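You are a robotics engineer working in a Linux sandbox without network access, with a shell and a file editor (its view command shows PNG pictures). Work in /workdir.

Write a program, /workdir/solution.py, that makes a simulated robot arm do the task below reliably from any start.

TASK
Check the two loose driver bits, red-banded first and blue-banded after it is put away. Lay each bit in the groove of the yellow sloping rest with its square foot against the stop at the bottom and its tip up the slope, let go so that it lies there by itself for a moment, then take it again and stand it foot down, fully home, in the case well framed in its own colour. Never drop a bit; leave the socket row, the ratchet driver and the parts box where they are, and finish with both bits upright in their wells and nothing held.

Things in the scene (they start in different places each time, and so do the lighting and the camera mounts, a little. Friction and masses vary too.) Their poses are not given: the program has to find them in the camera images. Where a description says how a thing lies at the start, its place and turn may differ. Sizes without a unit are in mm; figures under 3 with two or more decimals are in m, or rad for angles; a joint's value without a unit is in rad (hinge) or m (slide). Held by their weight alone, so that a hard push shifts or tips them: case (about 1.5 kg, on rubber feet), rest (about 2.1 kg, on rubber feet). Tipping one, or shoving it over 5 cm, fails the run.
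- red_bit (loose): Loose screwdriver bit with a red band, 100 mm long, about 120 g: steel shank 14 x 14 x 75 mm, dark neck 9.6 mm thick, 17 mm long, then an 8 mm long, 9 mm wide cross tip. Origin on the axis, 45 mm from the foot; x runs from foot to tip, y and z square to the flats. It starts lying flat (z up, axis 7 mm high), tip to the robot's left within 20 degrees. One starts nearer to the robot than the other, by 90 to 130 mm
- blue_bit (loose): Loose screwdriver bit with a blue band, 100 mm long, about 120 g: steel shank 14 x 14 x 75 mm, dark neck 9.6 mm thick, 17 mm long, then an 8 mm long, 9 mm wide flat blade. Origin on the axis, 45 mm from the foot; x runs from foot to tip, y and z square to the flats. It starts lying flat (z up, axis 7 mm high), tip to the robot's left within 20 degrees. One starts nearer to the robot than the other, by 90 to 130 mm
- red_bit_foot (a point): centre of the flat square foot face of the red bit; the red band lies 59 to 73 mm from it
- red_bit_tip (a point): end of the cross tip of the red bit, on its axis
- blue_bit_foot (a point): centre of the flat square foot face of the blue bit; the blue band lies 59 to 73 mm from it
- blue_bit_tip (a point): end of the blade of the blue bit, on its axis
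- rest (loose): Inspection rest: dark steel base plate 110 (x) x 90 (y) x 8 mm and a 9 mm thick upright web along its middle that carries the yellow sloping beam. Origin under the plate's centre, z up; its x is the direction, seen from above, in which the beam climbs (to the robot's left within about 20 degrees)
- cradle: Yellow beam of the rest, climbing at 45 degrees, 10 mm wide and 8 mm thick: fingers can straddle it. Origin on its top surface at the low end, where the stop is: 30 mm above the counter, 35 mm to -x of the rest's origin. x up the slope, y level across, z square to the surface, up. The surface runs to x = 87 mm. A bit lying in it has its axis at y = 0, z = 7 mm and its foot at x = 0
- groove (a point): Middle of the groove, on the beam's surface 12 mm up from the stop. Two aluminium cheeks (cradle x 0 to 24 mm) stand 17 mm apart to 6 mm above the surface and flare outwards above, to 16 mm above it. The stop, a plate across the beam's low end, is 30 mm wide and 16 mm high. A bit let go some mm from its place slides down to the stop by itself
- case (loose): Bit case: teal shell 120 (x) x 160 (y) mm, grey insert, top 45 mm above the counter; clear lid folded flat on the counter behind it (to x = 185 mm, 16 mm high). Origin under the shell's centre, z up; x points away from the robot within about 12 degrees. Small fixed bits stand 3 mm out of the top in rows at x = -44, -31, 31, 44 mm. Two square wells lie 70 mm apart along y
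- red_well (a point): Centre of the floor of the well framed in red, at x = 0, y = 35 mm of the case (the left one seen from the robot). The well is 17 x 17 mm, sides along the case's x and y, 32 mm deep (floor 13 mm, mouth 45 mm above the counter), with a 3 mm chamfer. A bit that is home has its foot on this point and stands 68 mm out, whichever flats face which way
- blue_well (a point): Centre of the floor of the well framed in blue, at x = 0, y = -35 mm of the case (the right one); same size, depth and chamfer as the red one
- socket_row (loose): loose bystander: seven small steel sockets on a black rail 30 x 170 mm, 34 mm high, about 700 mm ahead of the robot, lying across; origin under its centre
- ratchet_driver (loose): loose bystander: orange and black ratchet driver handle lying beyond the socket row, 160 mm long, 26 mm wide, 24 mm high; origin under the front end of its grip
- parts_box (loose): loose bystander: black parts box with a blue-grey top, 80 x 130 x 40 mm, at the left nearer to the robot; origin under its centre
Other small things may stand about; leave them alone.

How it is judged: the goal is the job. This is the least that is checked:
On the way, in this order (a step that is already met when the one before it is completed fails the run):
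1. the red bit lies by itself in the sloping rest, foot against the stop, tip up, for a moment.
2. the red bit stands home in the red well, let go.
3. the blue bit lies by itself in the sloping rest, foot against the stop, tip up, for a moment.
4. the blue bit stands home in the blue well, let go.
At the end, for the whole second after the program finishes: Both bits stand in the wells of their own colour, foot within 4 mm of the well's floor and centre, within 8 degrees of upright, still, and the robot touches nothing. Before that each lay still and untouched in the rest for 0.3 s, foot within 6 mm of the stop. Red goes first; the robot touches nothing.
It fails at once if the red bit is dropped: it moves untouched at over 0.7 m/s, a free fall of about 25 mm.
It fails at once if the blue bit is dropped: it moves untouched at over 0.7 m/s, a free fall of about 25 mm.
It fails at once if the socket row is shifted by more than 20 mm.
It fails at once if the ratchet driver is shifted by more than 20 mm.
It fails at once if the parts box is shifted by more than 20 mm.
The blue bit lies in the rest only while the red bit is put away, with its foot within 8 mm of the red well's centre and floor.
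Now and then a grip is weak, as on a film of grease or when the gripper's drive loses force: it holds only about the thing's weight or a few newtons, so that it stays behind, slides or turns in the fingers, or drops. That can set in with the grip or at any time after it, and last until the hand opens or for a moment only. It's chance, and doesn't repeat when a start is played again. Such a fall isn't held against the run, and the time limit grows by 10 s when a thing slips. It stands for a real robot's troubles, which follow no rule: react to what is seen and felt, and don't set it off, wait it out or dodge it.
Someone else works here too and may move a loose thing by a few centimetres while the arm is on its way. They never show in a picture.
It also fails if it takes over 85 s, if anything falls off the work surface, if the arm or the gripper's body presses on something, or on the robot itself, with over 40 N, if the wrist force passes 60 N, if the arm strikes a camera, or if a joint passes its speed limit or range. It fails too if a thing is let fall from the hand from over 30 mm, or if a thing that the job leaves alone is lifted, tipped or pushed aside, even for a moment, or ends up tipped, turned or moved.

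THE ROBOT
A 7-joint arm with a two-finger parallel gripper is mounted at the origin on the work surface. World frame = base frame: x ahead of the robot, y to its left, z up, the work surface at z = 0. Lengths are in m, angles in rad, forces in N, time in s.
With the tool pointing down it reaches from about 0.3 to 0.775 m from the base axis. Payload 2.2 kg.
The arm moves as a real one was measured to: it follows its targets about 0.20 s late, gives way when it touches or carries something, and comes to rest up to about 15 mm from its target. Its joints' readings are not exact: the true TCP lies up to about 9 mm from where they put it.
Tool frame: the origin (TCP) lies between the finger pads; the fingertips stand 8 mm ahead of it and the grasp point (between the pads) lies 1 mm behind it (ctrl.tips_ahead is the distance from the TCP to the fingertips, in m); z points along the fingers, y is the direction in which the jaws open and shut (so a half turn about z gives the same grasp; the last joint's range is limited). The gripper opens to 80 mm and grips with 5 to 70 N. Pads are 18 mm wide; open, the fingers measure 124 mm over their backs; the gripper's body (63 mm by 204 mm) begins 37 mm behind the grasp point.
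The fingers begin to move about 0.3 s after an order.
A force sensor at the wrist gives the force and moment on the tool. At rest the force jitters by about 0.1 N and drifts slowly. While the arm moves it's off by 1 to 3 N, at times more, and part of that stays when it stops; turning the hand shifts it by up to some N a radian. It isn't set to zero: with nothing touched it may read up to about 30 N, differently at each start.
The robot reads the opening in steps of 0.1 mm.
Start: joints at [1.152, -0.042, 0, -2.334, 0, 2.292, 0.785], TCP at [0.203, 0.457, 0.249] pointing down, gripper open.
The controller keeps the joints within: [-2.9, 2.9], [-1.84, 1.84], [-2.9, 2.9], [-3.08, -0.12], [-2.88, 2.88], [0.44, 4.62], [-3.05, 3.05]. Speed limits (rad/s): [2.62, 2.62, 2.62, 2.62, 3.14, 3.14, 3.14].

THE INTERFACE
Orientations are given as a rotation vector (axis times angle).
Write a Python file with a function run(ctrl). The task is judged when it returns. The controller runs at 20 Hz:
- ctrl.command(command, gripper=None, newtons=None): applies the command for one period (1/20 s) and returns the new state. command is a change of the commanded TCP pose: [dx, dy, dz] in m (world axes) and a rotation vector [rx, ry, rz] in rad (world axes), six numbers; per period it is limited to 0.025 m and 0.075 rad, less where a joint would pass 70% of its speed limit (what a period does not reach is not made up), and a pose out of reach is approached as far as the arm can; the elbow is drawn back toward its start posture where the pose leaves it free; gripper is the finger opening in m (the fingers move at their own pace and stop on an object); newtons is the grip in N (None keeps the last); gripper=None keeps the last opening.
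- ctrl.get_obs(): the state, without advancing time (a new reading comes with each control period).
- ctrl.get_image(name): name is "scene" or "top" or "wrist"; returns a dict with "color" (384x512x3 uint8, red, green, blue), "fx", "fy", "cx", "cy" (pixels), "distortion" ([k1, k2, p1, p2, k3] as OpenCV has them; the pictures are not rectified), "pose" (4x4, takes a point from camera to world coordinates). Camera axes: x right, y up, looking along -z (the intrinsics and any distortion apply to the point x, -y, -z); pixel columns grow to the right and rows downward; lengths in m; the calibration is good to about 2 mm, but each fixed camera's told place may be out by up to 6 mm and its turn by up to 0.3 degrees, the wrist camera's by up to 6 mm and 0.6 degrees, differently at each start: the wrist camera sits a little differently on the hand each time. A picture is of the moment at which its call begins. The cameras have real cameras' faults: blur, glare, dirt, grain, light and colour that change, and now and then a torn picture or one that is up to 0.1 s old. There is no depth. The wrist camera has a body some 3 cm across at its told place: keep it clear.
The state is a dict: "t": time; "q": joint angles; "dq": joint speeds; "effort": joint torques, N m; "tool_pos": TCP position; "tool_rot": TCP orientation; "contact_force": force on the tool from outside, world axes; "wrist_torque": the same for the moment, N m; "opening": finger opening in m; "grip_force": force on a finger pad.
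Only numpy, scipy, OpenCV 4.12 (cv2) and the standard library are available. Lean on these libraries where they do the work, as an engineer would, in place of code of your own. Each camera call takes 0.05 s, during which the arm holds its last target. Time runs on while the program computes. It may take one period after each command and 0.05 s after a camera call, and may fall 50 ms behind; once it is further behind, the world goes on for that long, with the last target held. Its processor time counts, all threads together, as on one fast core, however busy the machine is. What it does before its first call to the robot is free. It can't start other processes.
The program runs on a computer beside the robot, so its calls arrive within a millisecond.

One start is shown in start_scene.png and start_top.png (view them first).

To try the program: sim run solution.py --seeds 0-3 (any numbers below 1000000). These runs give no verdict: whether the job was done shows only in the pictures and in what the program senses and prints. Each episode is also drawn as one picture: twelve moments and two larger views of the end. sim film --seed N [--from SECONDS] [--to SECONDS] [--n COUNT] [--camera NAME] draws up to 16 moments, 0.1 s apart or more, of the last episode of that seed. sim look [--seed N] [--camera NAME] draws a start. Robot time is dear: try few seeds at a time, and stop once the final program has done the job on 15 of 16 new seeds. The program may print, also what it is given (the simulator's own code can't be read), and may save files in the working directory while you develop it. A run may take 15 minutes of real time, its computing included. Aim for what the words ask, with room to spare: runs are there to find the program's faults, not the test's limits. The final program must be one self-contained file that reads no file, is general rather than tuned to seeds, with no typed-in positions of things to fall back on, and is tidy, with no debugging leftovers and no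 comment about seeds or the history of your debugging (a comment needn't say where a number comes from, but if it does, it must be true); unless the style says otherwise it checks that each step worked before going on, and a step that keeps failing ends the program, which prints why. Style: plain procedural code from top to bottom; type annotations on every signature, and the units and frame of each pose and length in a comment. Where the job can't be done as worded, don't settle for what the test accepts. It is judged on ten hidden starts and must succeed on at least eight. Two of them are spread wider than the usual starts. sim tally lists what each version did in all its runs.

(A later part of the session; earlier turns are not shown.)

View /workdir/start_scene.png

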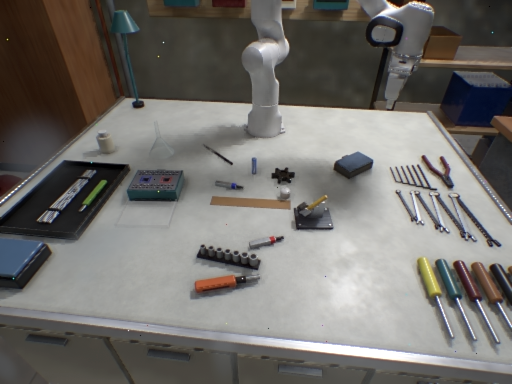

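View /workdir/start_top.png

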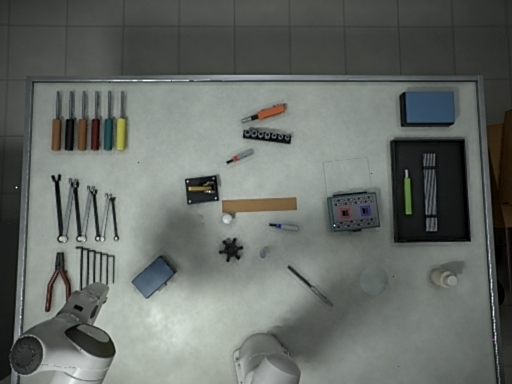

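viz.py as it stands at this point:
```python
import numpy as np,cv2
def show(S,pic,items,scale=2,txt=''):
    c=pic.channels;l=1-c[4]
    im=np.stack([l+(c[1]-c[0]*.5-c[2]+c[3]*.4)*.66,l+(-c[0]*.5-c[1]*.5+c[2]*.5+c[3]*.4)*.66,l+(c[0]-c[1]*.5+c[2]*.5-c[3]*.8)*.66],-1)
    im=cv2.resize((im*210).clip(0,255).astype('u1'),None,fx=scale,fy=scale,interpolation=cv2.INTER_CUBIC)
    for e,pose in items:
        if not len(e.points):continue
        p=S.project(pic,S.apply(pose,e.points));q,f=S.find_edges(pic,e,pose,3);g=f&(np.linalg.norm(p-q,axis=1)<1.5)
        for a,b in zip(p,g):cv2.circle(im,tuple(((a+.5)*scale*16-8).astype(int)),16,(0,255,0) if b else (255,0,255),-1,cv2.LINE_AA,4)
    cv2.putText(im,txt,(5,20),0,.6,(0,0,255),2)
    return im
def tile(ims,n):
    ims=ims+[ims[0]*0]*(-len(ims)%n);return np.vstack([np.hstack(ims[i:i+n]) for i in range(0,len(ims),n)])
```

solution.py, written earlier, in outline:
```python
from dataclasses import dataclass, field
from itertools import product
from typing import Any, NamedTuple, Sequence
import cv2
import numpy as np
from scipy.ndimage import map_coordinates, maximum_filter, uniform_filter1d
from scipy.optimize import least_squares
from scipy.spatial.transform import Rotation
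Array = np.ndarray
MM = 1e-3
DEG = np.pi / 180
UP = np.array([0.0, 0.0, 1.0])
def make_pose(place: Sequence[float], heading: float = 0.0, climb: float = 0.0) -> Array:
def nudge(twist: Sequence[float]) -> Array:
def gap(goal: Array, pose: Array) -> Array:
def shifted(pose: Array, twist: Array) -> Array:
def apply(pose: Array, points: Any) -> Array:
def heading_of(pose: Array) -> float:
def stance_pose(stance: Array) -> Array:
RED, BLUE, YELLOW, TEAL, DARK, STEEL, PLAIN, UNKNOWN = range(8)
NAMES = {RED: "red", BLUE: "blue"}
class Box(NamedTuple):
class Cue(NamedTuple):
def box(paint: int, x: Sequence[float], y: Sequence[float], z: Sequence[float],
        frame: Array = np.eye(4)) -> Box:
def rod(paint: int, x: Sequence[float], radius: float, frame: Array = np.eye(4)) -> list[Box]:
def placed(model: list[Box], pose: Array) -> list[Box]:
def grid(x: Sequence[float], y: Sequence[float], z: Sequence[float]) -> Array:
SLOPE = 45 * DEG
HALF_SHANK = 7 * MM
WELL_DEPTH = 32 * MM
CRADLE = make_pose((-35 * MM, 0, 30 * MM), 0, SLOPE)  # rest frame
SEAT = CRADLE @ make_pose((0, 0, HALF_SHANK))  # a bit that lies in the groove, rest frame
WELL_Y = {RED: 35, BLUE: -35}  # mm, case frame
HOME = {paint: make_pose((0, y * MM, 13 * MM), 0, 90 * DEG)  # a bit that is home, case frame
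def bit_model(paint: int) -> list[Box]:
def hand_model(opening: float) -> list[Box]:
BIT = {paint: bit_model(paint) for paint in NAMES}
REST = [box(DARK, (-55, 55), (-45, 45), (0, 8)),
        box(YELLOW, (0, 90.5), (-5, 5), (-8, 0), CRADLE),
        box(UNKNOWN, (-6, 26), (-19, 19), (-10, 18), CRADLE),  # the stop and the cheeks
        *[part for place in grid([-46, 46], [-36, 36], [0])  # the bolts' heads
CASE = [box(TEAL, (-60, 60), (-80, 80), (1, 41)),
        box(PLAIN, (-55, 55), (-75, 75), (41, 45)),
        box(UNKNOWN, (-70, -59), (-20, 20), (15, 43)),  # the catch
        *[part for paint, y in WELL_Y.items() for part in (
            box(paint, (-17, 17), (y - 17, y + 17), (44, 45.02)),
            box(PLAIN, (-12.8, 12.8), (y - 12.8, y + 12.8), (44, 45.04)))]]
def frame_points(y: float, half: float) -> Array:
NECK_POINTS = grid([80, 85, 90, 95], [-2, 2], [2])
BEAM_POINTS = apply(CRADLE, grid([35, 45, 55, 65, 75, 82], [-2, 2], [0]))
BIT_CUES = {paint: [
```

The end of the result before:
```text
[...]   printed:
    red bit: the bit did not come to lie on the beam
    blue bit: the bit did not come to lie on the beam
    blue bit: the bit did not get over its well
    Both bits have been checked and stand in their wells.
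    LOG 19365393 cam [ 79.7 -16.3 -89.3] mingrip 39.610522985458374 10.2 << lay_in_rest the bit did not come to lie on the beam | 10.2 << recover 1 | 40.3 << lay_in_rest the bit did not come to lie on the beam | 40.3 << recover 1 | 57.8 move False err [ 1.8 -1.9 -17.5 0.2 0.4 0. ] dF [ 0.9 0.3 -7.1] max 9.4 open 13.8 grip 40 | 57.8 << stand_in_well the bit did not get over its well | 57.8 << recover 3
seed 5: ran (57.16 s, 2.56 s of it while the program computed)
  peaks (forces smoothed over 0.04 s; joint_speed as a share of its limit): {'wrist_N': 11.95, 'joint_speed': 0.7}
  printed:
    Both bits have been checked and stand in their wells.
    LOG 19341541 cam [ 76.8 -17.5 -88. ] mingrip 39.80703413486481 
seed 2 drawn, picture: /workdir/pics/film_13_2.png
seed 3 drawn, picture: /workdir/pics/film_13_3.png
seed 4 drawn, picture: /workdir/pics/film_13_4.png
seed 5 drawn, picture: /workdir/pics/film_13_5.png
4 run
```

```bash
cd /workdir; cat d/r_19365393.txt | grep -v search; grep -h -E "feel|grip (T|F)|bit_is" d/r_19331790.txt d/r_19331939.txt d/r_19341541.txt | grep -v '>>'
```

View /workdir/pics/film_13_4.png

```text
  0.0   calib True [ 79.7 -16.3 -89.3]
  0.0 >> pick_up 0
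  3.0   move True err [ 1.1  1.6  1.8  0.1 -0.3  0.1] dF [ 0.2 -0.2 -0.2] max 4.8 open 34.0 grip 0
  3.0    fit#0 10 q=0.88 [676.6  51.8  11.2] d [-0.3 -0.4 -1.2 -0.5 -0.5 -0.3]
  4.5   move True err [ 0.8 -0.6  0.4 -0.1 -0.   0.1] dF [ 0.5  0.  -0. ] max 2.7 open 34.0 grip 0
  5.1   feel True went 4.6 of 10.0 aside [-0.6  1.8  0. ] dF [-3.9  1.1  7. ] max 8.1 z 13.5
  5.8   jaws 13.6 grip 40
  5.8 << pick_up True
  5.8 >> lay_in_rest 0
  8.2   move True err [ 0.7 -1.4  1.1 -0.2 -0.3 -0.2] dF [-0.4 -0.9 -2.4] max 4.9 open 13.6 grip 40
  8.2    fit#1 10 q=0.86 [ 607.3 -195.6  112.5] d [ 0.3  1.3  0.8  0.1 -0.  -0. ]
  8.2    fit#2 10 q=0.81 [ 607.4 -195.6  111.1] d [ 0.1  0.3  0.4  1.7 -0.6  0.1]
  8.2   grip True [-45.1   0.    1.7  -0.6] -> [-43.6  -0.1   2.2  -0.6]
  8.3    fit#3 19 q=0.98 [ 648.3 -178.3   34.2] d [-2.9 -3.4  7.1  0.2 -0.1  0.2]
  9.8   move True err [ 0.6  0.9  1.1  0.4 -0.2  0. ] dF [ 0.1 -0.6  0.2] max 2.1 open 13.6 grip 40
 10.2   feel True went 5.3 of 24.0 aside [0.8 0.1 0.3] dF [-3.6 -1.   4.6] max 6.0 z 76.3
 10.2 << lay_in_rest the bit did not come to lie on the beam
 10.2 >> recover 0 1
 10.2 << recover 1
 10.2 >> lay_in_rest 0
 11.8   move True err [ 2.   0.2  1.5 -0.1 -0.2 -0. ] dF [ 3.9  1.  -5.1] max 8.2 open 13.6 grip 40
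 11.8    fit#4 10 q=0.88 [ 613.2 -208.6  105. ] d [-0.1  0.1  0.   0.3 -0.1 -0. ]
 11.8    fit#5 10 q=0.84 [ 613.2 -208.   105. ] d [-0.   0.7  0.   1.9 -0.6  0.1]
 11.8   grip True [-43.6  -0.1   2.2  -0.6] -> [-43.5  -0.2   2.5  -0.2]
 11.9    fit#6 19 q=0.96 [ 648.5 -178.2   33.8] d [-2.2 -2.4  1.4  0.6 -0.3 -0.8]
 13.3   move True err [-0.1 -0.8 -0.4 -0.1  0.  -0.1] dF [0.4 0.7 0. ] max 1.9 open 13.6 grip 40
 13.9   feel True went 11.0 of 24.0 aside [-0.2  0.4  0.4] dF [-2.3 -3.4  6.9] max 8.0 z 70.3
 14.3   move True err [-0.   0.  -0.8 -0.  -0.1 -0. ] dF [ 2.2  2.3 -6.2] max 7.1 open 13.6 grip 40
 14.7   feel True went 1.9 of 16.0 aside [ 0.2 -0.5  0.5] dF [0.3 3.7 2.2] max 4.3 z 69.6
 15.4   jaws 33.9 grip 0
 15.4 >> bit_is_at 0
 15.4    fit#7 10 q=0.74 [ 651.2 -168.9   83.6] d [ 0.3  1.   0.   1.8 -0.1  0.9]
 15.4 << bit_is_at True
 15.4 << lay_in_rest True
 15.4 >> take_from_rest 0
 17.3   move True err [-1.1 -2.5  1.5  0.2  0.1 -0.4] dF [-0.2  0.7  0.8] max 3.0 open 34.0 grip 0
 17.3    fit#8 29 q=0.30 [ 655.2 -176.7   60.5] d [-0.5  1.8 11.3 -0.2  0.3 -3.5]
 17.3    fit#9 29 q=0.99 [ 652.7 -176.1   63.2] d [-3.7 -1.6  9.4 -0.9 -1.  -2. ]
 18.6   move True err [-1.2 -0.3 -0.8  0.1  0.2 -0.2] dF [-0.4 -0.4 -0.1] max 2.5 open 34.0 grip 0
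 19.3   jaws 13.8 grip 40
 19.3 << take_from_rest True
 19.3 >> stand_in_well 0
 22.6   move True err [  8.1 -26.2   1.3  -0.6   2.2   3.4] dF [ 0.6  0.9 -2.4] max 4.9 open 13.8 grip 40
 22.6    fit#10 10 q=0.89 [472.9 360.5 148.8] d [-0.2 -0.1  0.2 -0.  -0.1 -0. ]
 22.6    fit#11 10 q=0.97 [473.2 360.5 149.1] d [ 0.1 -0.1  0.5 -0.  -0.1 -0. ]
 22.6   grip True [-33.3   0.   58.5  59.3] -> [-31.9   0.2  56.4  59.4]
 22.7    fit#12 7 q=1.00 [552.  380.4  51.5] d [-0.1 -0.1  0.7  1.  -0.4  0.1]
 24.6   move True err [  4.2 -10.    1.2  -0.7   0.5   1.6] dF [ 0.1  0.7 -0.7] max 2.6 open 13.8 grip 40
 24.6    fit#13 10 q=0.74 [556.2 370.2 129.5] d [ 0.  -0.   0.1 -0.  -0.  -0. ]
 24.6    fit#14 10 q=0.69 [556.4 370.2 129.6] d [ 0.3 -0.   0.1 -0.  -0.  -0. ]
 24.6   grip True [-31.9   0.2  56.4  59.4] -> [-31.8   0.2  56.4  59.5]
 24.7    fit#15 7 q=1.00 [552.9 379.1  50.9] d [-0.4 -0.1  2.   0.5 -0.4  0. ]
 26.9   move True err [ 0.2 -2.1  0.5 -0.1  0.2  0.2] dF [-0.5 -0.3  0.2] max 1.4 open 13.8 grip 40
 28.3   feel True went 39.7 of 44.0 aside [-0.   1.2  0. ] dF [-2.2 -2.5 10.1] max 10.6 z 81.4
 29.0   jaws 33.9 grip 0
 29.0 >> is_home 0
 30.2   move True err [-0.9 -1.   0.2  0.3  0.3 -0.1] dF [ 0.5  0.3 -0.1] max 2.3 open 34.0 grip 0
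 30.2 >> bit_is_at 0
 30.2    fit#16 10 q=0.87 [553.3 379.2  85. ] d [0.6 0.5 0.1 1.4 0.4 0.3]
 30.2 << bit_is_at True
 30.2 << is_home True
 30.2 << stand_in_well True
 30.2 >> pick_up 1
 33.5   move True err [ 0.9  5.3 -1.5 -1.1 -1.8 -1.3] dF [ 0.1 -1.2  0.6] max 3.9 open 34.0 grip 0
 33.5    fit#17 9 q=0.85 [553.8  20.5   9.8] d [-0.3  0.3  1.  -0.8 -0.8  0.1]
 33.5    fit#18 9 q=0.85 [553.8  20.5   9.7] d [-3.3  1.9  2.7 -0.8 -0.9 -4.4]
 33.5    fit#19 9 q=0.35 [540.8  20.9  11.5] d [-2.  -6.7  4.5 -0.  -0.  -1.6]
 35.0   move True err [ 0.9  2.5  0.9 -0.5 -0.8 -0.6] dF [ 0.3 -0.5 -0. ] max 2.8 open 34.0 grip 0
 35.5   feel True went 4.8 of 10.0 aside [-2.2 -1.   0. ] dF [-3.9 -0.1  4.8] max 6.2 z 12.4
 36.2   jaws 13.8 grip 40
 36.2 << pick_up True
 36.2 >> lay_in_rest 1
 38.4   move True err [ 2.   2.4  0.4 -1.1 -1.9 -0.1] dF [ 0.2 -0.1 -2.3] max 5.1 open 13.8 grip 40
 38.4    fit#20 9 q=0.88 [ 617.8 -201.   115.5] d [ 0.2  1.3  0.9 -0.   0.   0. ]
 38.4    fit#21 9 q=0.86 [ 617.4 -202.4  114.6] d [ 0.1  0.9 -1.   2.3 -0.6  0.1]
 38.4   grip True [-45.6   0.    1.7  -0.6] -> [-44.   -0.1   2.   -0.7]
 38.5    fit#22 19 q=0.50 [ 656.1 -172.2   30.2] d [ 1.8 -0.1 -0.1 -0.2 -0.9  0.9]
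 38.5    fit#23 19 q=0.50 [ 655.6 -172.4   29.2] d [  4.7   2.8 -14.   -0.2  -0.4  -1.5]
 38.5    fit#24 19 q=1.00 [ 648.  -178.2   34. ] d [-5.7 -1.2 -9.2  0.3 -0.3 -0.3]
 39.9   move True err [ 1.2  0.7  1.1 -0.2 -0.7  0.1] dF [-0.3 -0.3 -0.2] max 1.9 open 13.8 grip 40
 40.3   feel True went 4.6 of 24.0 aside [0.6 0.2 0.3] dF [-4.7 -2.4  7.2] max 8.9 z 76.8
 40.3 << lay_in_rest the bit did not come to lie on the beam
 40.3 >> recover 1 1
 40.3 << recover 1
 40.3 >> lay_in_rest 1
 41.9   move True err [ 2.8  0.5  1.4 -0.2 -0.5 -0.1] dF [ 5.2  2.1 -7.1] max 10.7 open 13.8 grip 40
 41.9    fit#25 9 q=0.85 [ 613.7 -208.1  104.8] d [-0.  0.  0.  0. -0.  0.]
 41.9    fit#26 9 q=0.86 [ 613.6 -208.   104.8] d [-0.   0.1 -0.   0.2 -0.1  0. ]
 41.9   grip True [-44.   -0.1   2.   -0.7] -> [-44.   -0.1   2.   -0.6]
 42.0    fit#27 19 q=1.00 [ 648.6 -178.1   33.6] d [-2.6 -3.   1.4  0.8 -0.1 -0.8]
 43.4   move True err [ 0.1 -0.6 -1.  -0.  -0.2 -0.1] dF [-0.3 -0.3 -0.7] max 2.0 open 13.8 grip 40
 44.0   feel True went 9.5 of 24.0 aside [-0.3  1.   0.9] dF [-2.9 -2.6  5.9] max 7.0 z 71.4
 44.4   move True err [ 0.   0.1 -0.5 -0.1 -0.1  0.1] dF [ 2.9  2.5 -5.7] max 7.3 open 13.8 grip 40
 44.8   feel True went 2.3 of 16.0 aside [-0.2 -0.3  0.4] dF [1.  3.7 3.8] max 5.4 z 70.3
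 45.5   jaws 33.9 grip 0
 45.5 >> bit_is_at 1
 45.5    fit#28 9 q=0.78 [ 651.2 -168.9   83.1] d [ 0.7  1.6 -0.9  0.7 -0.1  0.4]
 45.5 << bit_is_at True
 45.5 << lay_in_rest True
 45.5 >> take_from_rest 1
 47.4   move True err [-1.9 -2.8  0.5  1.3  3.4 -0.5] dF [ 0.  -0.   1.2] max 2.8 open 34.0 grip 0
 47.4    fit#29 28 q=0.20 [ 655.2 -180.1   48.1] d [-0.1  0.6  2.1  0.2 -0.1 -1.2]
 47.4    fit#30 28 q=1.00 [ 652.7 -176.6   63.1] d [-1.8 -2.4  9.4 -1.  -1.  -2.9]
 48.6   move True err [-1.2 -0.5 -0.3  0.5  1.8 -0.3] dF [-0.3  0.4 -0.6] max 1.7 open 34.0 grip 0
 49.3   jaws 13.8 grip 40
 49.3 << take_from_rest True
 49.3 >> stand_in_well 1
 52.8   move True err [  7.6 -20.8   4.7   0.5   2.5   3.3] dF [-0.2  0.3 -1.7] max 5.8 open 13.8 grip 40
 52.8    fit#31 9 q=0.89 [467.2 299.  157.3] d [-0.1 -0.1  0.1 -0.1 -0.1 -0. ]
 52.8    fit#32 9 q=0.95 [467.5 299.  157.6] d [ 0.2 -0.1  0.4 -0.  -0.2 -0. ]
 52.8   grip True [-33.5   0.   58.9  59.3] -> [-33.4   0.1  58.8  59.4]
 52.9    fit#33 17 q=1.00 [542.4 310.7  51. ] d [ 0.6 -0.3 -1.5  0.9 -0.5  0. ]
 54.6   move True err [ 3.9 -8.4  2.1 -0.8  0.6  1.7] dF [-0.2 -0.2  0.2] max 2.4 open 13.8 grip 40
 54.6    fit#34 9 q=0.78 [546.2 302.1 132.8] d [ 0.  -0.1  0.1 -0.  -0.2 -0. ]
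 54.6    fit#35 9 q=0.84 [546.4 302.2 132.6] d [ 0.3  0.  -0.1 -0.  -0.3 -0. ]
 54.6   grip True [-33.4   0.1  58.8  59.4] -> [-33.1   0.2  58.9  59.5]
 54.7    fit#36 17 q=0.98 [542.9 309.4  50.4] d [ 0.2 -1.1  0.8  1.1 -0.5  0.5]
 56.7   move True err [ 0.8 -0.5  1.3  0.3  0.1 -0.3] dF [ 0.3 -0.7 -0.9] max 1.3 open 13.8 grip 40
 57.2   feel True went 12.1 of 44.0 aside [-1.  -1.9  0. ] dF [-1.6 -0.6  8.6] max 8.8 z 112.2
 57.8   move False err [  1.8  -1.9 -17.5   0.2   0.4   0. ] dF [ 0.9  0.3 -7.1] max 9.4 open 13.8 grip 40
 57.8 << stand_in_well the bit did not get over its well
 57.8 >> recover 1 3
 57.8 << recover 3
 57.8 >> stand_in_well 1
 59.6   move True err [-0.1 -0.   0.3  0.4  0.3  0. ] dF [ 1.1  0.8 -0.9] max 4.6 open 13.8 grip 40
 59.6    fit#37 9 q=0.89 [458.1 319.1 152.9] d [-0.  -0.1  0.1 -0.  -0.  -0. ]
 59.6    fit#38 9 q=0.97 [458.3 319.2 153. ] d [ 0.2 -0.   0.2 -0.   0.1 -0. ]
 59.6   grip True [-33.1   0.2  58.9  59.5] -> [-31.9   0.3  57.   59.5]
 59.7    fit#39 17 q=1.00 [542.2 311.   50.2] d [ 0.6 -0.1 -2.8  0.9 -0.8 -0. ]
 61.3   move True err [-0.8  1.2 -1.8 -0.1  0.1  0.2] dF [ 0.  -0.  -0.3] max 2.0 open 13.8 grip 40
 61.3    fit#40 9 q=0.86 [541.3 312.2 125.8] d [ 0.   0.   0.  -0.  -0.1 -0. ]
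 61.3    fit#41 9 q=0.87 [541.4 312.1 125.8] d [ 0.1 -0.1 -0.   0.  -0.1 -0. ]
 61.3   grip True [-31.9   0.3  57.   59.5] -> [-31.8   0.3  57.1  59.6]
 61.4    fit#42 17 q=0.97 [542.8 309.6  50.2] d [ 0.7 -0.1 -2.5  1.  -0.6  0.5]
 62.5   move True err [-0.2 -0.  -0.9  0.1  0.1 -0.3] dF [ 0.2  0.4 -0.1] max 1.1 open 13.8 grip 40
 64.1   feel True went 39.2 of 44.0 aside [1.3 0.6 0. ] dF [-3.8 -2.2  8.3] max 9.4 z 80.5
 64.8   jaws 33.9 grip 0
 64.8 >> is_home 1
 66.0   move True err [-1.7 -0.5  0.4  0.5  0.4 -0.3] dF [ 0.1 -0.2 -0. ] max 2.1 open 34.0 grip 0
 66.0 >> bit_is_at 1
 66.0    fit#43 9 q=0.88 [543.1 310.4  83.3] d [ 0.7  1.4 -0.9  0.9  0.5  0.2]
 66.0 << bit_is_at True
 66.0 << is_home True
 66.0 << stand_in_well True
  5.6   feel True went 3.1 of 10.0 aside [ 0.  -0.1  0. ] dF [-7.6  0.3 18.2] max 19.7 z 12.6
  9.0   grip True [-46.2   0.    1.5  -1. ] -> [-43.6  -0.3   2.6   0.7]
 11.3   feel True went 10.7 of 24.0 aside [0.5 0.7 0.8] dF [-2.2 -0.9  5.2] max 5.7 z 71.2
 12.1   feel True went 3.9 of 16.0 aside [-1.1  0.9 -0.6] dF [-0.5  3.   2.8] max 4.1 z 69.6
 12.8 << bit_is_at True
 20.0   grip True [-33.3   0.   58.1  59.6] -> [-33.5   0.3  57.2  59.7]
 21.9   grip True [-33.5   0.3  57.2  59.7] -> [-33.4   0.4  57.2  59.8]
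 25.7   feel True went 41.5 of 44.0 aside [0.9 0.9 0. ] dF [-8.  -2.4  8.3] max 11.8 z 81.6
 27.6 << bit_is_at True
 32.5   feel True went 3.4 of 10.0 aside [-1.7 -0.5  0. ] dF [-1.3 -1.1  3.9] max 4.2 z 11.9
 35.7   grip True [-44.9   0.    3.3   0.3] -> [-43.5  -0.    3.8   0.5]
 37.8   feel True went 12.2 of 24.0 aside [1.3 0.3 0.6] dF [-2.8 -2.7  5.6] max 6.8 z 71.3
 38.6   feel True went 3.4 of 16.0 aside [-1.4  0.1  0.3] dF [-0.2  2.7  3.5] max 4.4 z 70.1
 39.3 << bit_is_at True
 47.3   grip True [-33.1   0.   59.1  59.4] -> [-33.1   0.2  58.4  59.8]
 49.3   grip True [-33.1   0.2  58.4  59.8] -> [-32.8   0.3  58.4  60. ]
 53.0   feel True went 42.6 of 44.0 aside [-0.4  0.5  0. ] dF [-3.9 -1.3  7.4] max 8.4 z 81.6
 55.2 << bit_is_at True
  5.0   feel True went 3.0 of 10.0 aside [-0.4  2.9  0. ] dF [-1.7  0.2  2.9] max 3.4 z 12.1
  7.8   grip True [-44.4   0.    2.5   0.2] -> [-42.9  -0.2   2.9   0.4]
 10.1   feel True went 10.1 of 24.0 aside [-0.7  0.2  0.2] dF [-0.8 -3.4  4.9] max 6.1 z 70.6
 10.9   feel True went 3.2 of 16.0 aside [ 0.1 -0.4  0.3] dF [1.  3.5 1.6] max 4.0 z 68.7
 11.6 << bit_is_at True
 18.7   grip True [-33.2   0.   58.1  59.8] -> [-33.3   0.3  57.4  60.2]
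 20.9   grip True [-33.3   0.3  57.4  60.2] -> [-33.2   0.4  57.4  60.3]
 23.6   feel True went 40.7 of 44.0 aside [-0.2 -0.5  0. ] dF [-2.3  2.2  9. ] max 9.6 z 82.4
 25.8 << bit_is_at True
 30.4   feel True went 2.1 of 10.0 aside [0.3 1.1 0. ] dF [-0.2 -0.6  2.5] max 2.6 z 13.3
 33.0   grip True [-45.2   0.    2.6  -0.6] -> [-43.6  -0.4   2.9  -0.4]
 35.3   feel True went 10.9 of 24.0 aside [-1.1  1.7  1.8] dF [-1.5 -2.3  5.6] max 6.2 z 73.6
 36.2   feel True went 1.9 of 16.0 aside [-0.  -0.5  0.5] dF [-1.2  3.   1.5] max 3.6 z 70.7
 36.9 << bit_is_at True
 44.7   grip True [-33.4   0.   58.3  59.9] -> [-33.3  -0.   57.7  60.4]
 46.9   grip True [-33.3  -0.   57.7  60.4] -> [-33.3   0.   57.7  60.4]
 49.7   feel True went 41.8 of 44.0 aside [0.8 0.6 0. ] dF [-2.3  0.6  7.4] max 7.7 z 82.6
 51.8 << bit_is_at True
  5.2   feel True went 3.4 of 10.0 aside [-0.4 -0.   0. ] dF [-6.4 -0.7  9.6] max 11.6 z 12.5
  7.8   grip True [-46.6   0.    2.2  -0.3] -> [-45.2  -0.1   2.7  -0.2]
  9.9   feel True went 11.0 of 24.0 aside [0.4 1.1 1.2] dF [-3.1 -4.   7.9] max 9.3 z 72.9
 10.9   feel True went 4.5 of 16.0 aside [-0.4 -0.6  0.6] dF [0.8 2.6 2.4] max 3.7 z 70.3
 11.6 << bit_is_at True
 19.6   grip True [-33.1   0.   57.8  60. ] -> [-33.4   0.2  57.   60.3]
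 21.8   grip True [-33.4   0.2  57.   60.3] -> [-33.    0.3  57.2  60.5]
 25.1   feel True went 40.6 of 44.0 aside [ 1.6 -1.9  0. ] dF [-2.1  2.7 11.4] max 11.9 z 82.2
 27.5 << bit_is_at True
 32.9   feel True went 3.1 of 10.0 aside [0.9 1.  0. ] dF [-2.7 -0.7  4.8] max 5.5 z 13.2
 35.6   grip True [-45.8   0.    2.7  -1. ] -> [-44.   -0.1   2.9  -0.9]
 38.1   feel True went 11.1 of 24.0 aside [0.  2.2 2.2] dF [-2.4 -2.4  6.2] max 7.0 z 75.2
 38.9   feel True went 6.8 of 16.0 aside [-0.5 -0.2  0.3] dF [1.5 3.4 2.6] max 4.5 z 70.4
 39.6 << bit_is_at True
 47.8   grip True [-32.9   0.   59.1  60.1] -> [-33.1   0.2  58.5  60.4]
 49.5   grip True [-33.1   0.2  58.5  60.4] -> [-31.7   0.2  57.7  60.9]
 53.3   feel True went 40.5 of 44.0 aside [ 0.9 -2.   0. ] dF [-2.9  1.2  7.7] max 8.4 z 82.3
 55.7 << bit_is_at True
```

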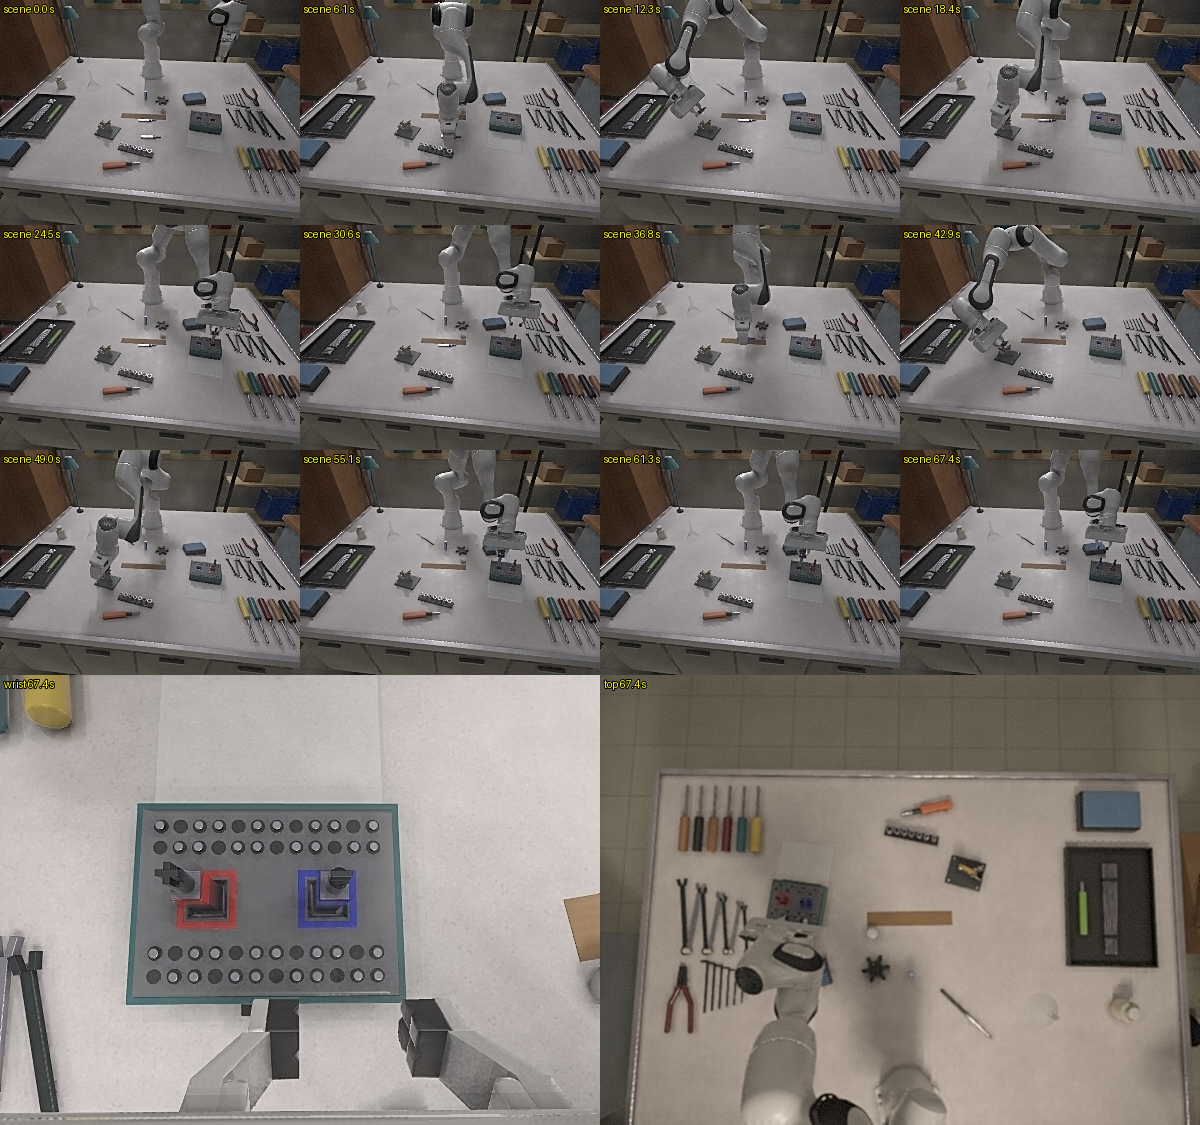

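```bash
cd /workdir; cat > an9.py <<'E'
import sys,pickle,solution as S
from solution import *
from viz import *
np.set_printoptions(precision=1,suppress=True,linewidth=200)
L=pickle.load(open(f'd/r_19365393.pkl','rb'));ims=[]
g=L['fits'][6][3][0]
for k in (3,6,7,9,27,28):
    i,p,a,(T,q)=L['fits'][k];pic=develop(L['shots'][i][1])._replace(pose=p);cov=[Box(*b) for b in a[4]]
    if k in(7,28):cov+=placed(hidden(BIT[0],.0015),T)
    T,q=fit(pic,REST,g if k!=9 else T,make_pose((0,0,.04)),STANDING,cov,14)
    print(k,apply(T,(0,0,.04))*1e3,apply(T,(.046,0,.01))*1e3,Rotation.from_matrix(T[:3,:3]).as_euler('ZYX')/DEG,q,p[:3,3]*1e3)
    e=outline(pic,REST,T,cov);c=project(pic,apply(T,(0.046,0,.01))).astype(int);y=max(c[1]-50,0)
    ims.append(show(S,pic,[(e,T)],4)[y*4:y*4+560,c[0]*4-400:c[0]*4+400])
cv2.imwrite('d/m.png',tile(ims,2))
E
python3 an9.py
```

View /workdir/d/m.png

```text
3 [ 648.2 -178.3   34.3] [ 660.  -133.7    4.6] [75.3 -0.3 -0. ] 0.975108225108225 [ 588.3 -200.2  232.6]
6 [ 648.4 -178.3   33.9] [ 660.2 -133.4    4.6] [75.4 -0.9 -0.1] 0.9952380952380951 [ 593.6 -214.   225.2]
7 [ 648.1 -177.    35.6] [ 660.2 -132.3    6.1] [75.  -0.6 -0.3] 0.8856394587516369 [ 629.  -189.9  189.4]
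9 [ 653.1 -176.4   43.2] [ 665.2 -132.3   12.7] [75.5  0.6 -1.2] 0.9895251396648046 [662.1 -62.2 188.3]
27 [ 648.5 -178.2   33.7] [ 660.2 -133.2    4.4] [75.3 -0.9  0. ] 0.9951456310679612 [ 594.  -213.3  225.5]
28 [ 647.9 -177.    35.5] [ 660.1 -132.3    6. ] [75.  -0.6 -0.3] 0.885499557913351 [ 628.6 -190.6  190. ]
```

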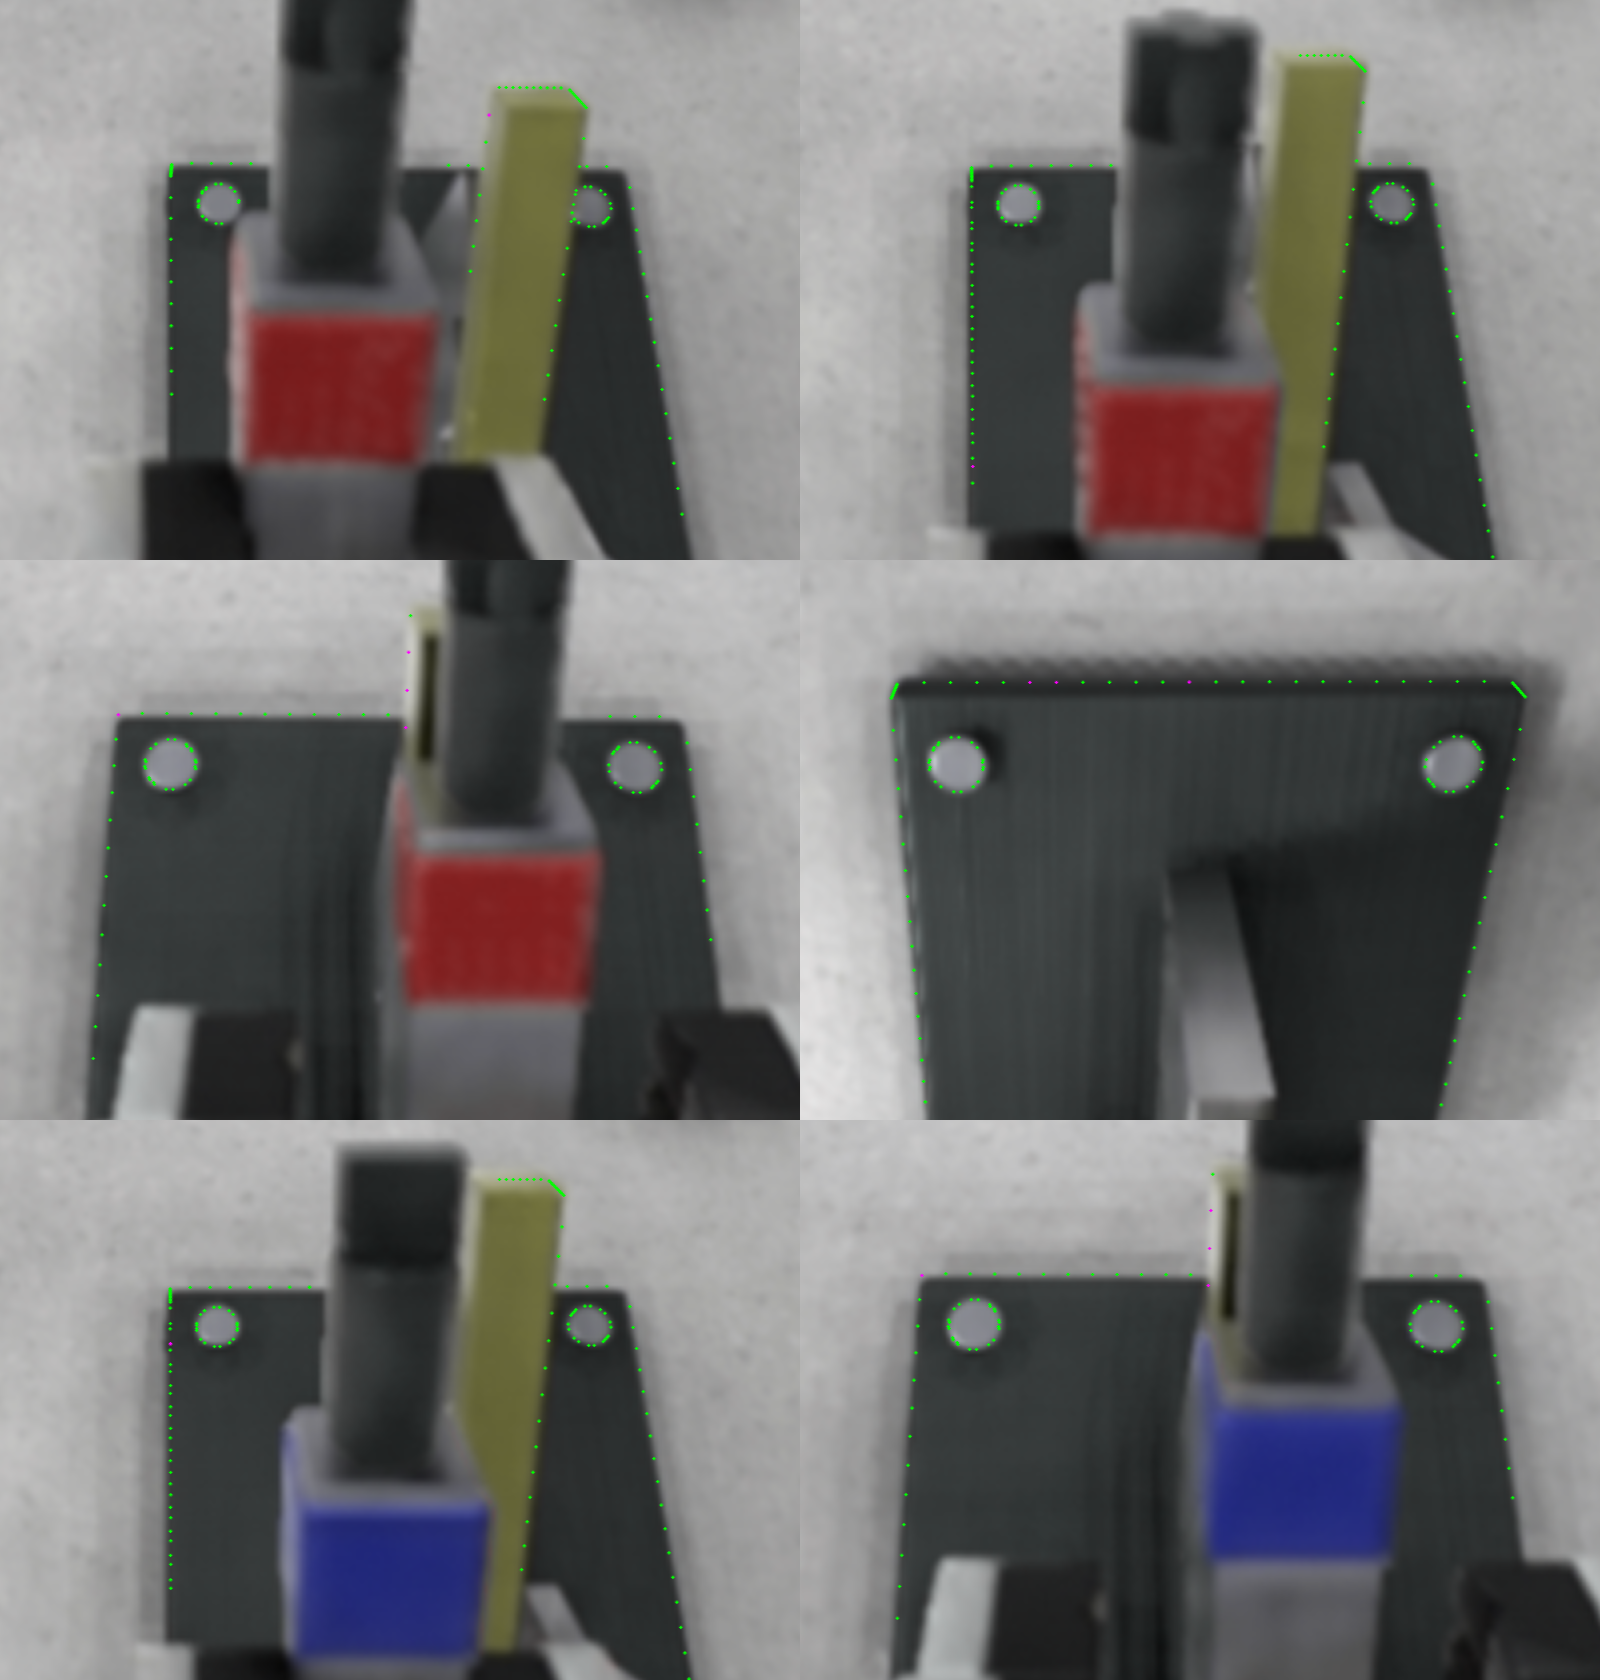

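```bash
cd /workdir; cat > ba4.py <<'E'
import pickle,glob,sys,solution as S
from solution import *
from multiprocessing import Pool
np.set_printoptions(precision=2,suppress=True,linewidth=200)
W=[];piv=make_pose((0,0,.04))
for t in '19365393 19331790 19331939 19341541'.split():
    L=pickle.load(open(f'd/r_{t}.pkl','rb'));F=L['fits']
    for k,(i,p,a,(T,q)) in enumerate(F):
        if len(a[0])>=19 and a[0][0][2]==DARK and q>.85:
            pic=develop(L['shots'][i][1])._replace(pose=p);cov=[Box(*b) for b in a[4]];truth=None
            if len(a[0])>19:cov+=placed(hidden(BIT[0],.001),T@SEAT)
            else: truth=[f[3][0] for f in F[k:] if len(f[2][0])<12 and f[2][3][0]==SETTLED[0]][0]
            W.append((pic,cov,T,truth))
def model(P): return [box(DARK,(-55,55),(-45,45),(P['z0'],8)),box(YELLOW,(0,P['L']),(-5,5),(-8,0),CRADLE),REST[2],*[b for pl in grid([-P['bx'],P['bx']],[-P['by'],P['by']],[0]) for b in rod(STEEL,(P['bz']-1,P['bz']),3.9,make_pose(pl,0,90*DEG))]]
def cost(P):
    c=[];A=[[],[]];D=[];Z=[]
    for p,oth,g,tr in W:
        M=model(P);T,q=fit(p,M,make_pose(g[:3,3],heading_of(g)),piv,STANDING,oth,8);e=outline(p,M,T,oth);px,f=find_edges(p,e,T,3)
        r=((px-project(p,apply(T,e.points)))*e.normals).sum(1);c.append(np.log1p((np.where(f,r,2)/.5)**2).mean())
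        A[tr is None].append(Rotation.from_matrix(T[:3,:3]).as_euler('ZYX')[1]/DEG)
        if tr is not None:D.append(apply(np.linalg.inv(T@SEAT)@tr,(.066,0,0))*1e3-(66,0,0))
        else:Z.append(apply(T,(0,0,.06))[2]*1e3-60)
    return '%s cost %.3f pitch45 %.2f pitch-15 %.2f bit-seat %s sd %s z-15 %.1f'%(P,np.mean(c),np.mean(A[0]),np.mean(A[1]),np.mean(D,0),np.std(D,0),np.mean(Z))
c=[dict(bx=bx,by=bx-10,bz=bz,L=L,z0=0) for bx,bz in ((46,10),(46,8.5),(45.5,10),(45,9),(45,10),(45,11.5),(45,13)) for L in (87,89,90.5)]
print(len(W),*Pool(4).map(cost,c),sep='\n')
E
OMP_NUM_THREADS=1 python3 ba4.py
```

```text
17
{'bx': 46, 'by': 36, 'bz': 10, 'L': 87, 'z0': 0} cost 0.722 pitch45 1.47 pitch-15 0.36 bit-seat [4.43 0.13 4.01] sd [0.61 0.61 0.57] z-15 1.9
{'bx': 46, 'by': 36, 'bz': 10, 'L': 89, 'z0': 0} cost 0.723 pitch45 0.33 pitch-15 0.25 bit-seat [ 6.19 -0.05  3.57] sd [0.61 0.56 0.44] z-15 2.0
{'bx': 46, 'by': 36, 'bz': 10, 'L': 90.5, 'z0': 0} cost 0.752 pitch45 -0.49 pitch-15 0.17 bit-seat [ 7.45 -0.23  3.18] sd [0.9  0.55 0.53] z-15 2.0
{'bx': 46, 'by': 36, 'bz': 8.5, 'L': 87, 'z0': 0} cost 0.950 pitch45 1.13 pitch-15 0.72 bit-seat [ 4.29 -0.08  3.56] sd [0.57 0.61 0.61] z-15 2.6
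{'bx': 46, 'by': 36, 'bz': 8.5, 'L': 89, 'z0': 0} cost 0.926 pitch45 0.00 pitch-15 0.60 bit-seat [ 6.03 -0.29  3.12] sd [0.63 0.58 0.58] z-15 2.6
{'bx': 46, 'by': 36, 'bz': 8.5, 'L': 90.5, 'z0': 0} cost 0.936 pitch45 -0.85 pitch-15 0.52 bit-seat [ 7.3  -0.45  2.69] sd [0.97 0.55 0.63] z-15 2.7
{'bx': 45.5, 'by': 35.5, 'bz': 10, 'L': 87, 'z0': 0} cost 0.632 pitch45 1.04 pitch-15 0.51 bit-seat [ 3.76 -0.56  1.89] sd [0.57 0.48 0.71] z-15 3.6
{'bx': 45.5, 'by': 35.5, 'bz': 10, 'L': 89, 'z0': 0} cost 0.624 pitch45 -0.10 pitch-15 0.38 bit-seat [ 5.46 -0.78  1.41] sd [0.69 0.47 0.68] z-15 3.6
{'bx': 45.5, 'by': 35.5, 'bz': 10, 'L': 90.5, 'z0': 0} cost 0.648 pitch45 -0.95 pitch-15 0.29 bit-seat [ 6.7  -0.93  1.  ] sd [1.   0.46 0.73] z-15 3.7
{'bx': 45, 'by': 35, 'bz': 9, 'L': 87, 'z0': 0} cost 1.069 pitch45 0.37 pitch-15 0.97 bit-seat [ 2.83 -1.31 -0.65] sd [0.67 0.45 1.18] z-15 6.1
{'bx': 45, 'by': 35, 'bz': 9, 'L': 89, 'z0': 0} cost 1.041 pitch45 -0.77 pitch-15 0.84 bit-seat [ 4.57 -1.46 -0.95] sd [1.05 0.52 1.27] z-15 6.3
{'bx': 45, 'by': 35, 'bz': 9, 'L': 90.5, 'z0': 0} cost 1.038 pitch45 -1.60 pitch-15 0.75 bit-seat [ 5.75 -1.64 -1.38] sd [1.38 0.48 1.07] z-15 6.4
{'bx': 45, 'by': 35, 'bz': 10, 'L': 87, 'z0': 0} cost 1.033 pitch45 0.65 pitch-15 0.64 bit-seat [ 3.09 -1.13  0.02] sd [0.59 0.44 0.96] z-15 5.5
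{'bx': 45, 'by': 35, 'bz': 10, 'L': 89, 'z0': 0} cost 1.010 pitch45 -0.51 pitch-15 0.52 bit-seat [ 4.82 -1.31 -0.36] sd [0.85 0.47 0.98] z-15 5.7
{'bx': 45, 'by': 35, 'bz': 10, 'L': 90.5, 'z0': 0} cost 1.018 pitch45 -1.35 pitch-15 0.43 bit-seat [ 6.01 -1.47 -0.76] sd [1.18 0.45 0.93] z-15 5.7
{'bx': 45, 'by': 35, 'bz': 11.5, 'L': 87, 'z0': 0} cost 0.865 pitch45 1.08 pitch-15 0.14 bit-seat [ 3.46 -0.84  1.01] sd [0.59 0.47 0.76] z-15 4.5
{'bx': 45, 'by': 35, 'bz': 11.5, 'L': 89, 'z0': 0} cost 0.851 pitch45 -0.10 pitch-15 0.02 bit-seat [ 5.15 -1.05  0.52] sd [0.61 0.45 0.72] z-15 4.6
{'bx': 45, 'by': 35, 'bz': 11.5, 'L': 90.5, 'z0': 0} cost 0.875 pitch45 -0.96 pitch-15 -0.07 bit-seat [ 6.36 -1.22  0.11] sd [0.91 0.45 0.78] z-15 4.6
{'bx': 45, 'by': 35, 'bz': 13, 'L': 87, 'z0': 0} cost 0.693 pitch45 1.50 pitch-15 -0.31 bit-seat [ 3.73 -0.57  1.84] sd [0.66 0.49 0.61] z-15 3.5
{'bx': 45, 'by': 35, 'bz': 13, 'L': 89, 'z0': 0} cost 0.709 pitch45 0.30 pitch-15 -0.41 bit-seat [ 5.42 -0.79  1.28] sd [0.49 0.46 0.63] z-15 3.6
{'bx': 45, 'by': 35, 'bz': 13, 'L': 90.5, 'z0': 0} cost 0.757 pitch45 -0.57 pitch-15 -0.49 bit-seat [ 6.64 -0.98  0.87] sd [0.73 0.45 0.65] z-15 3.6
```

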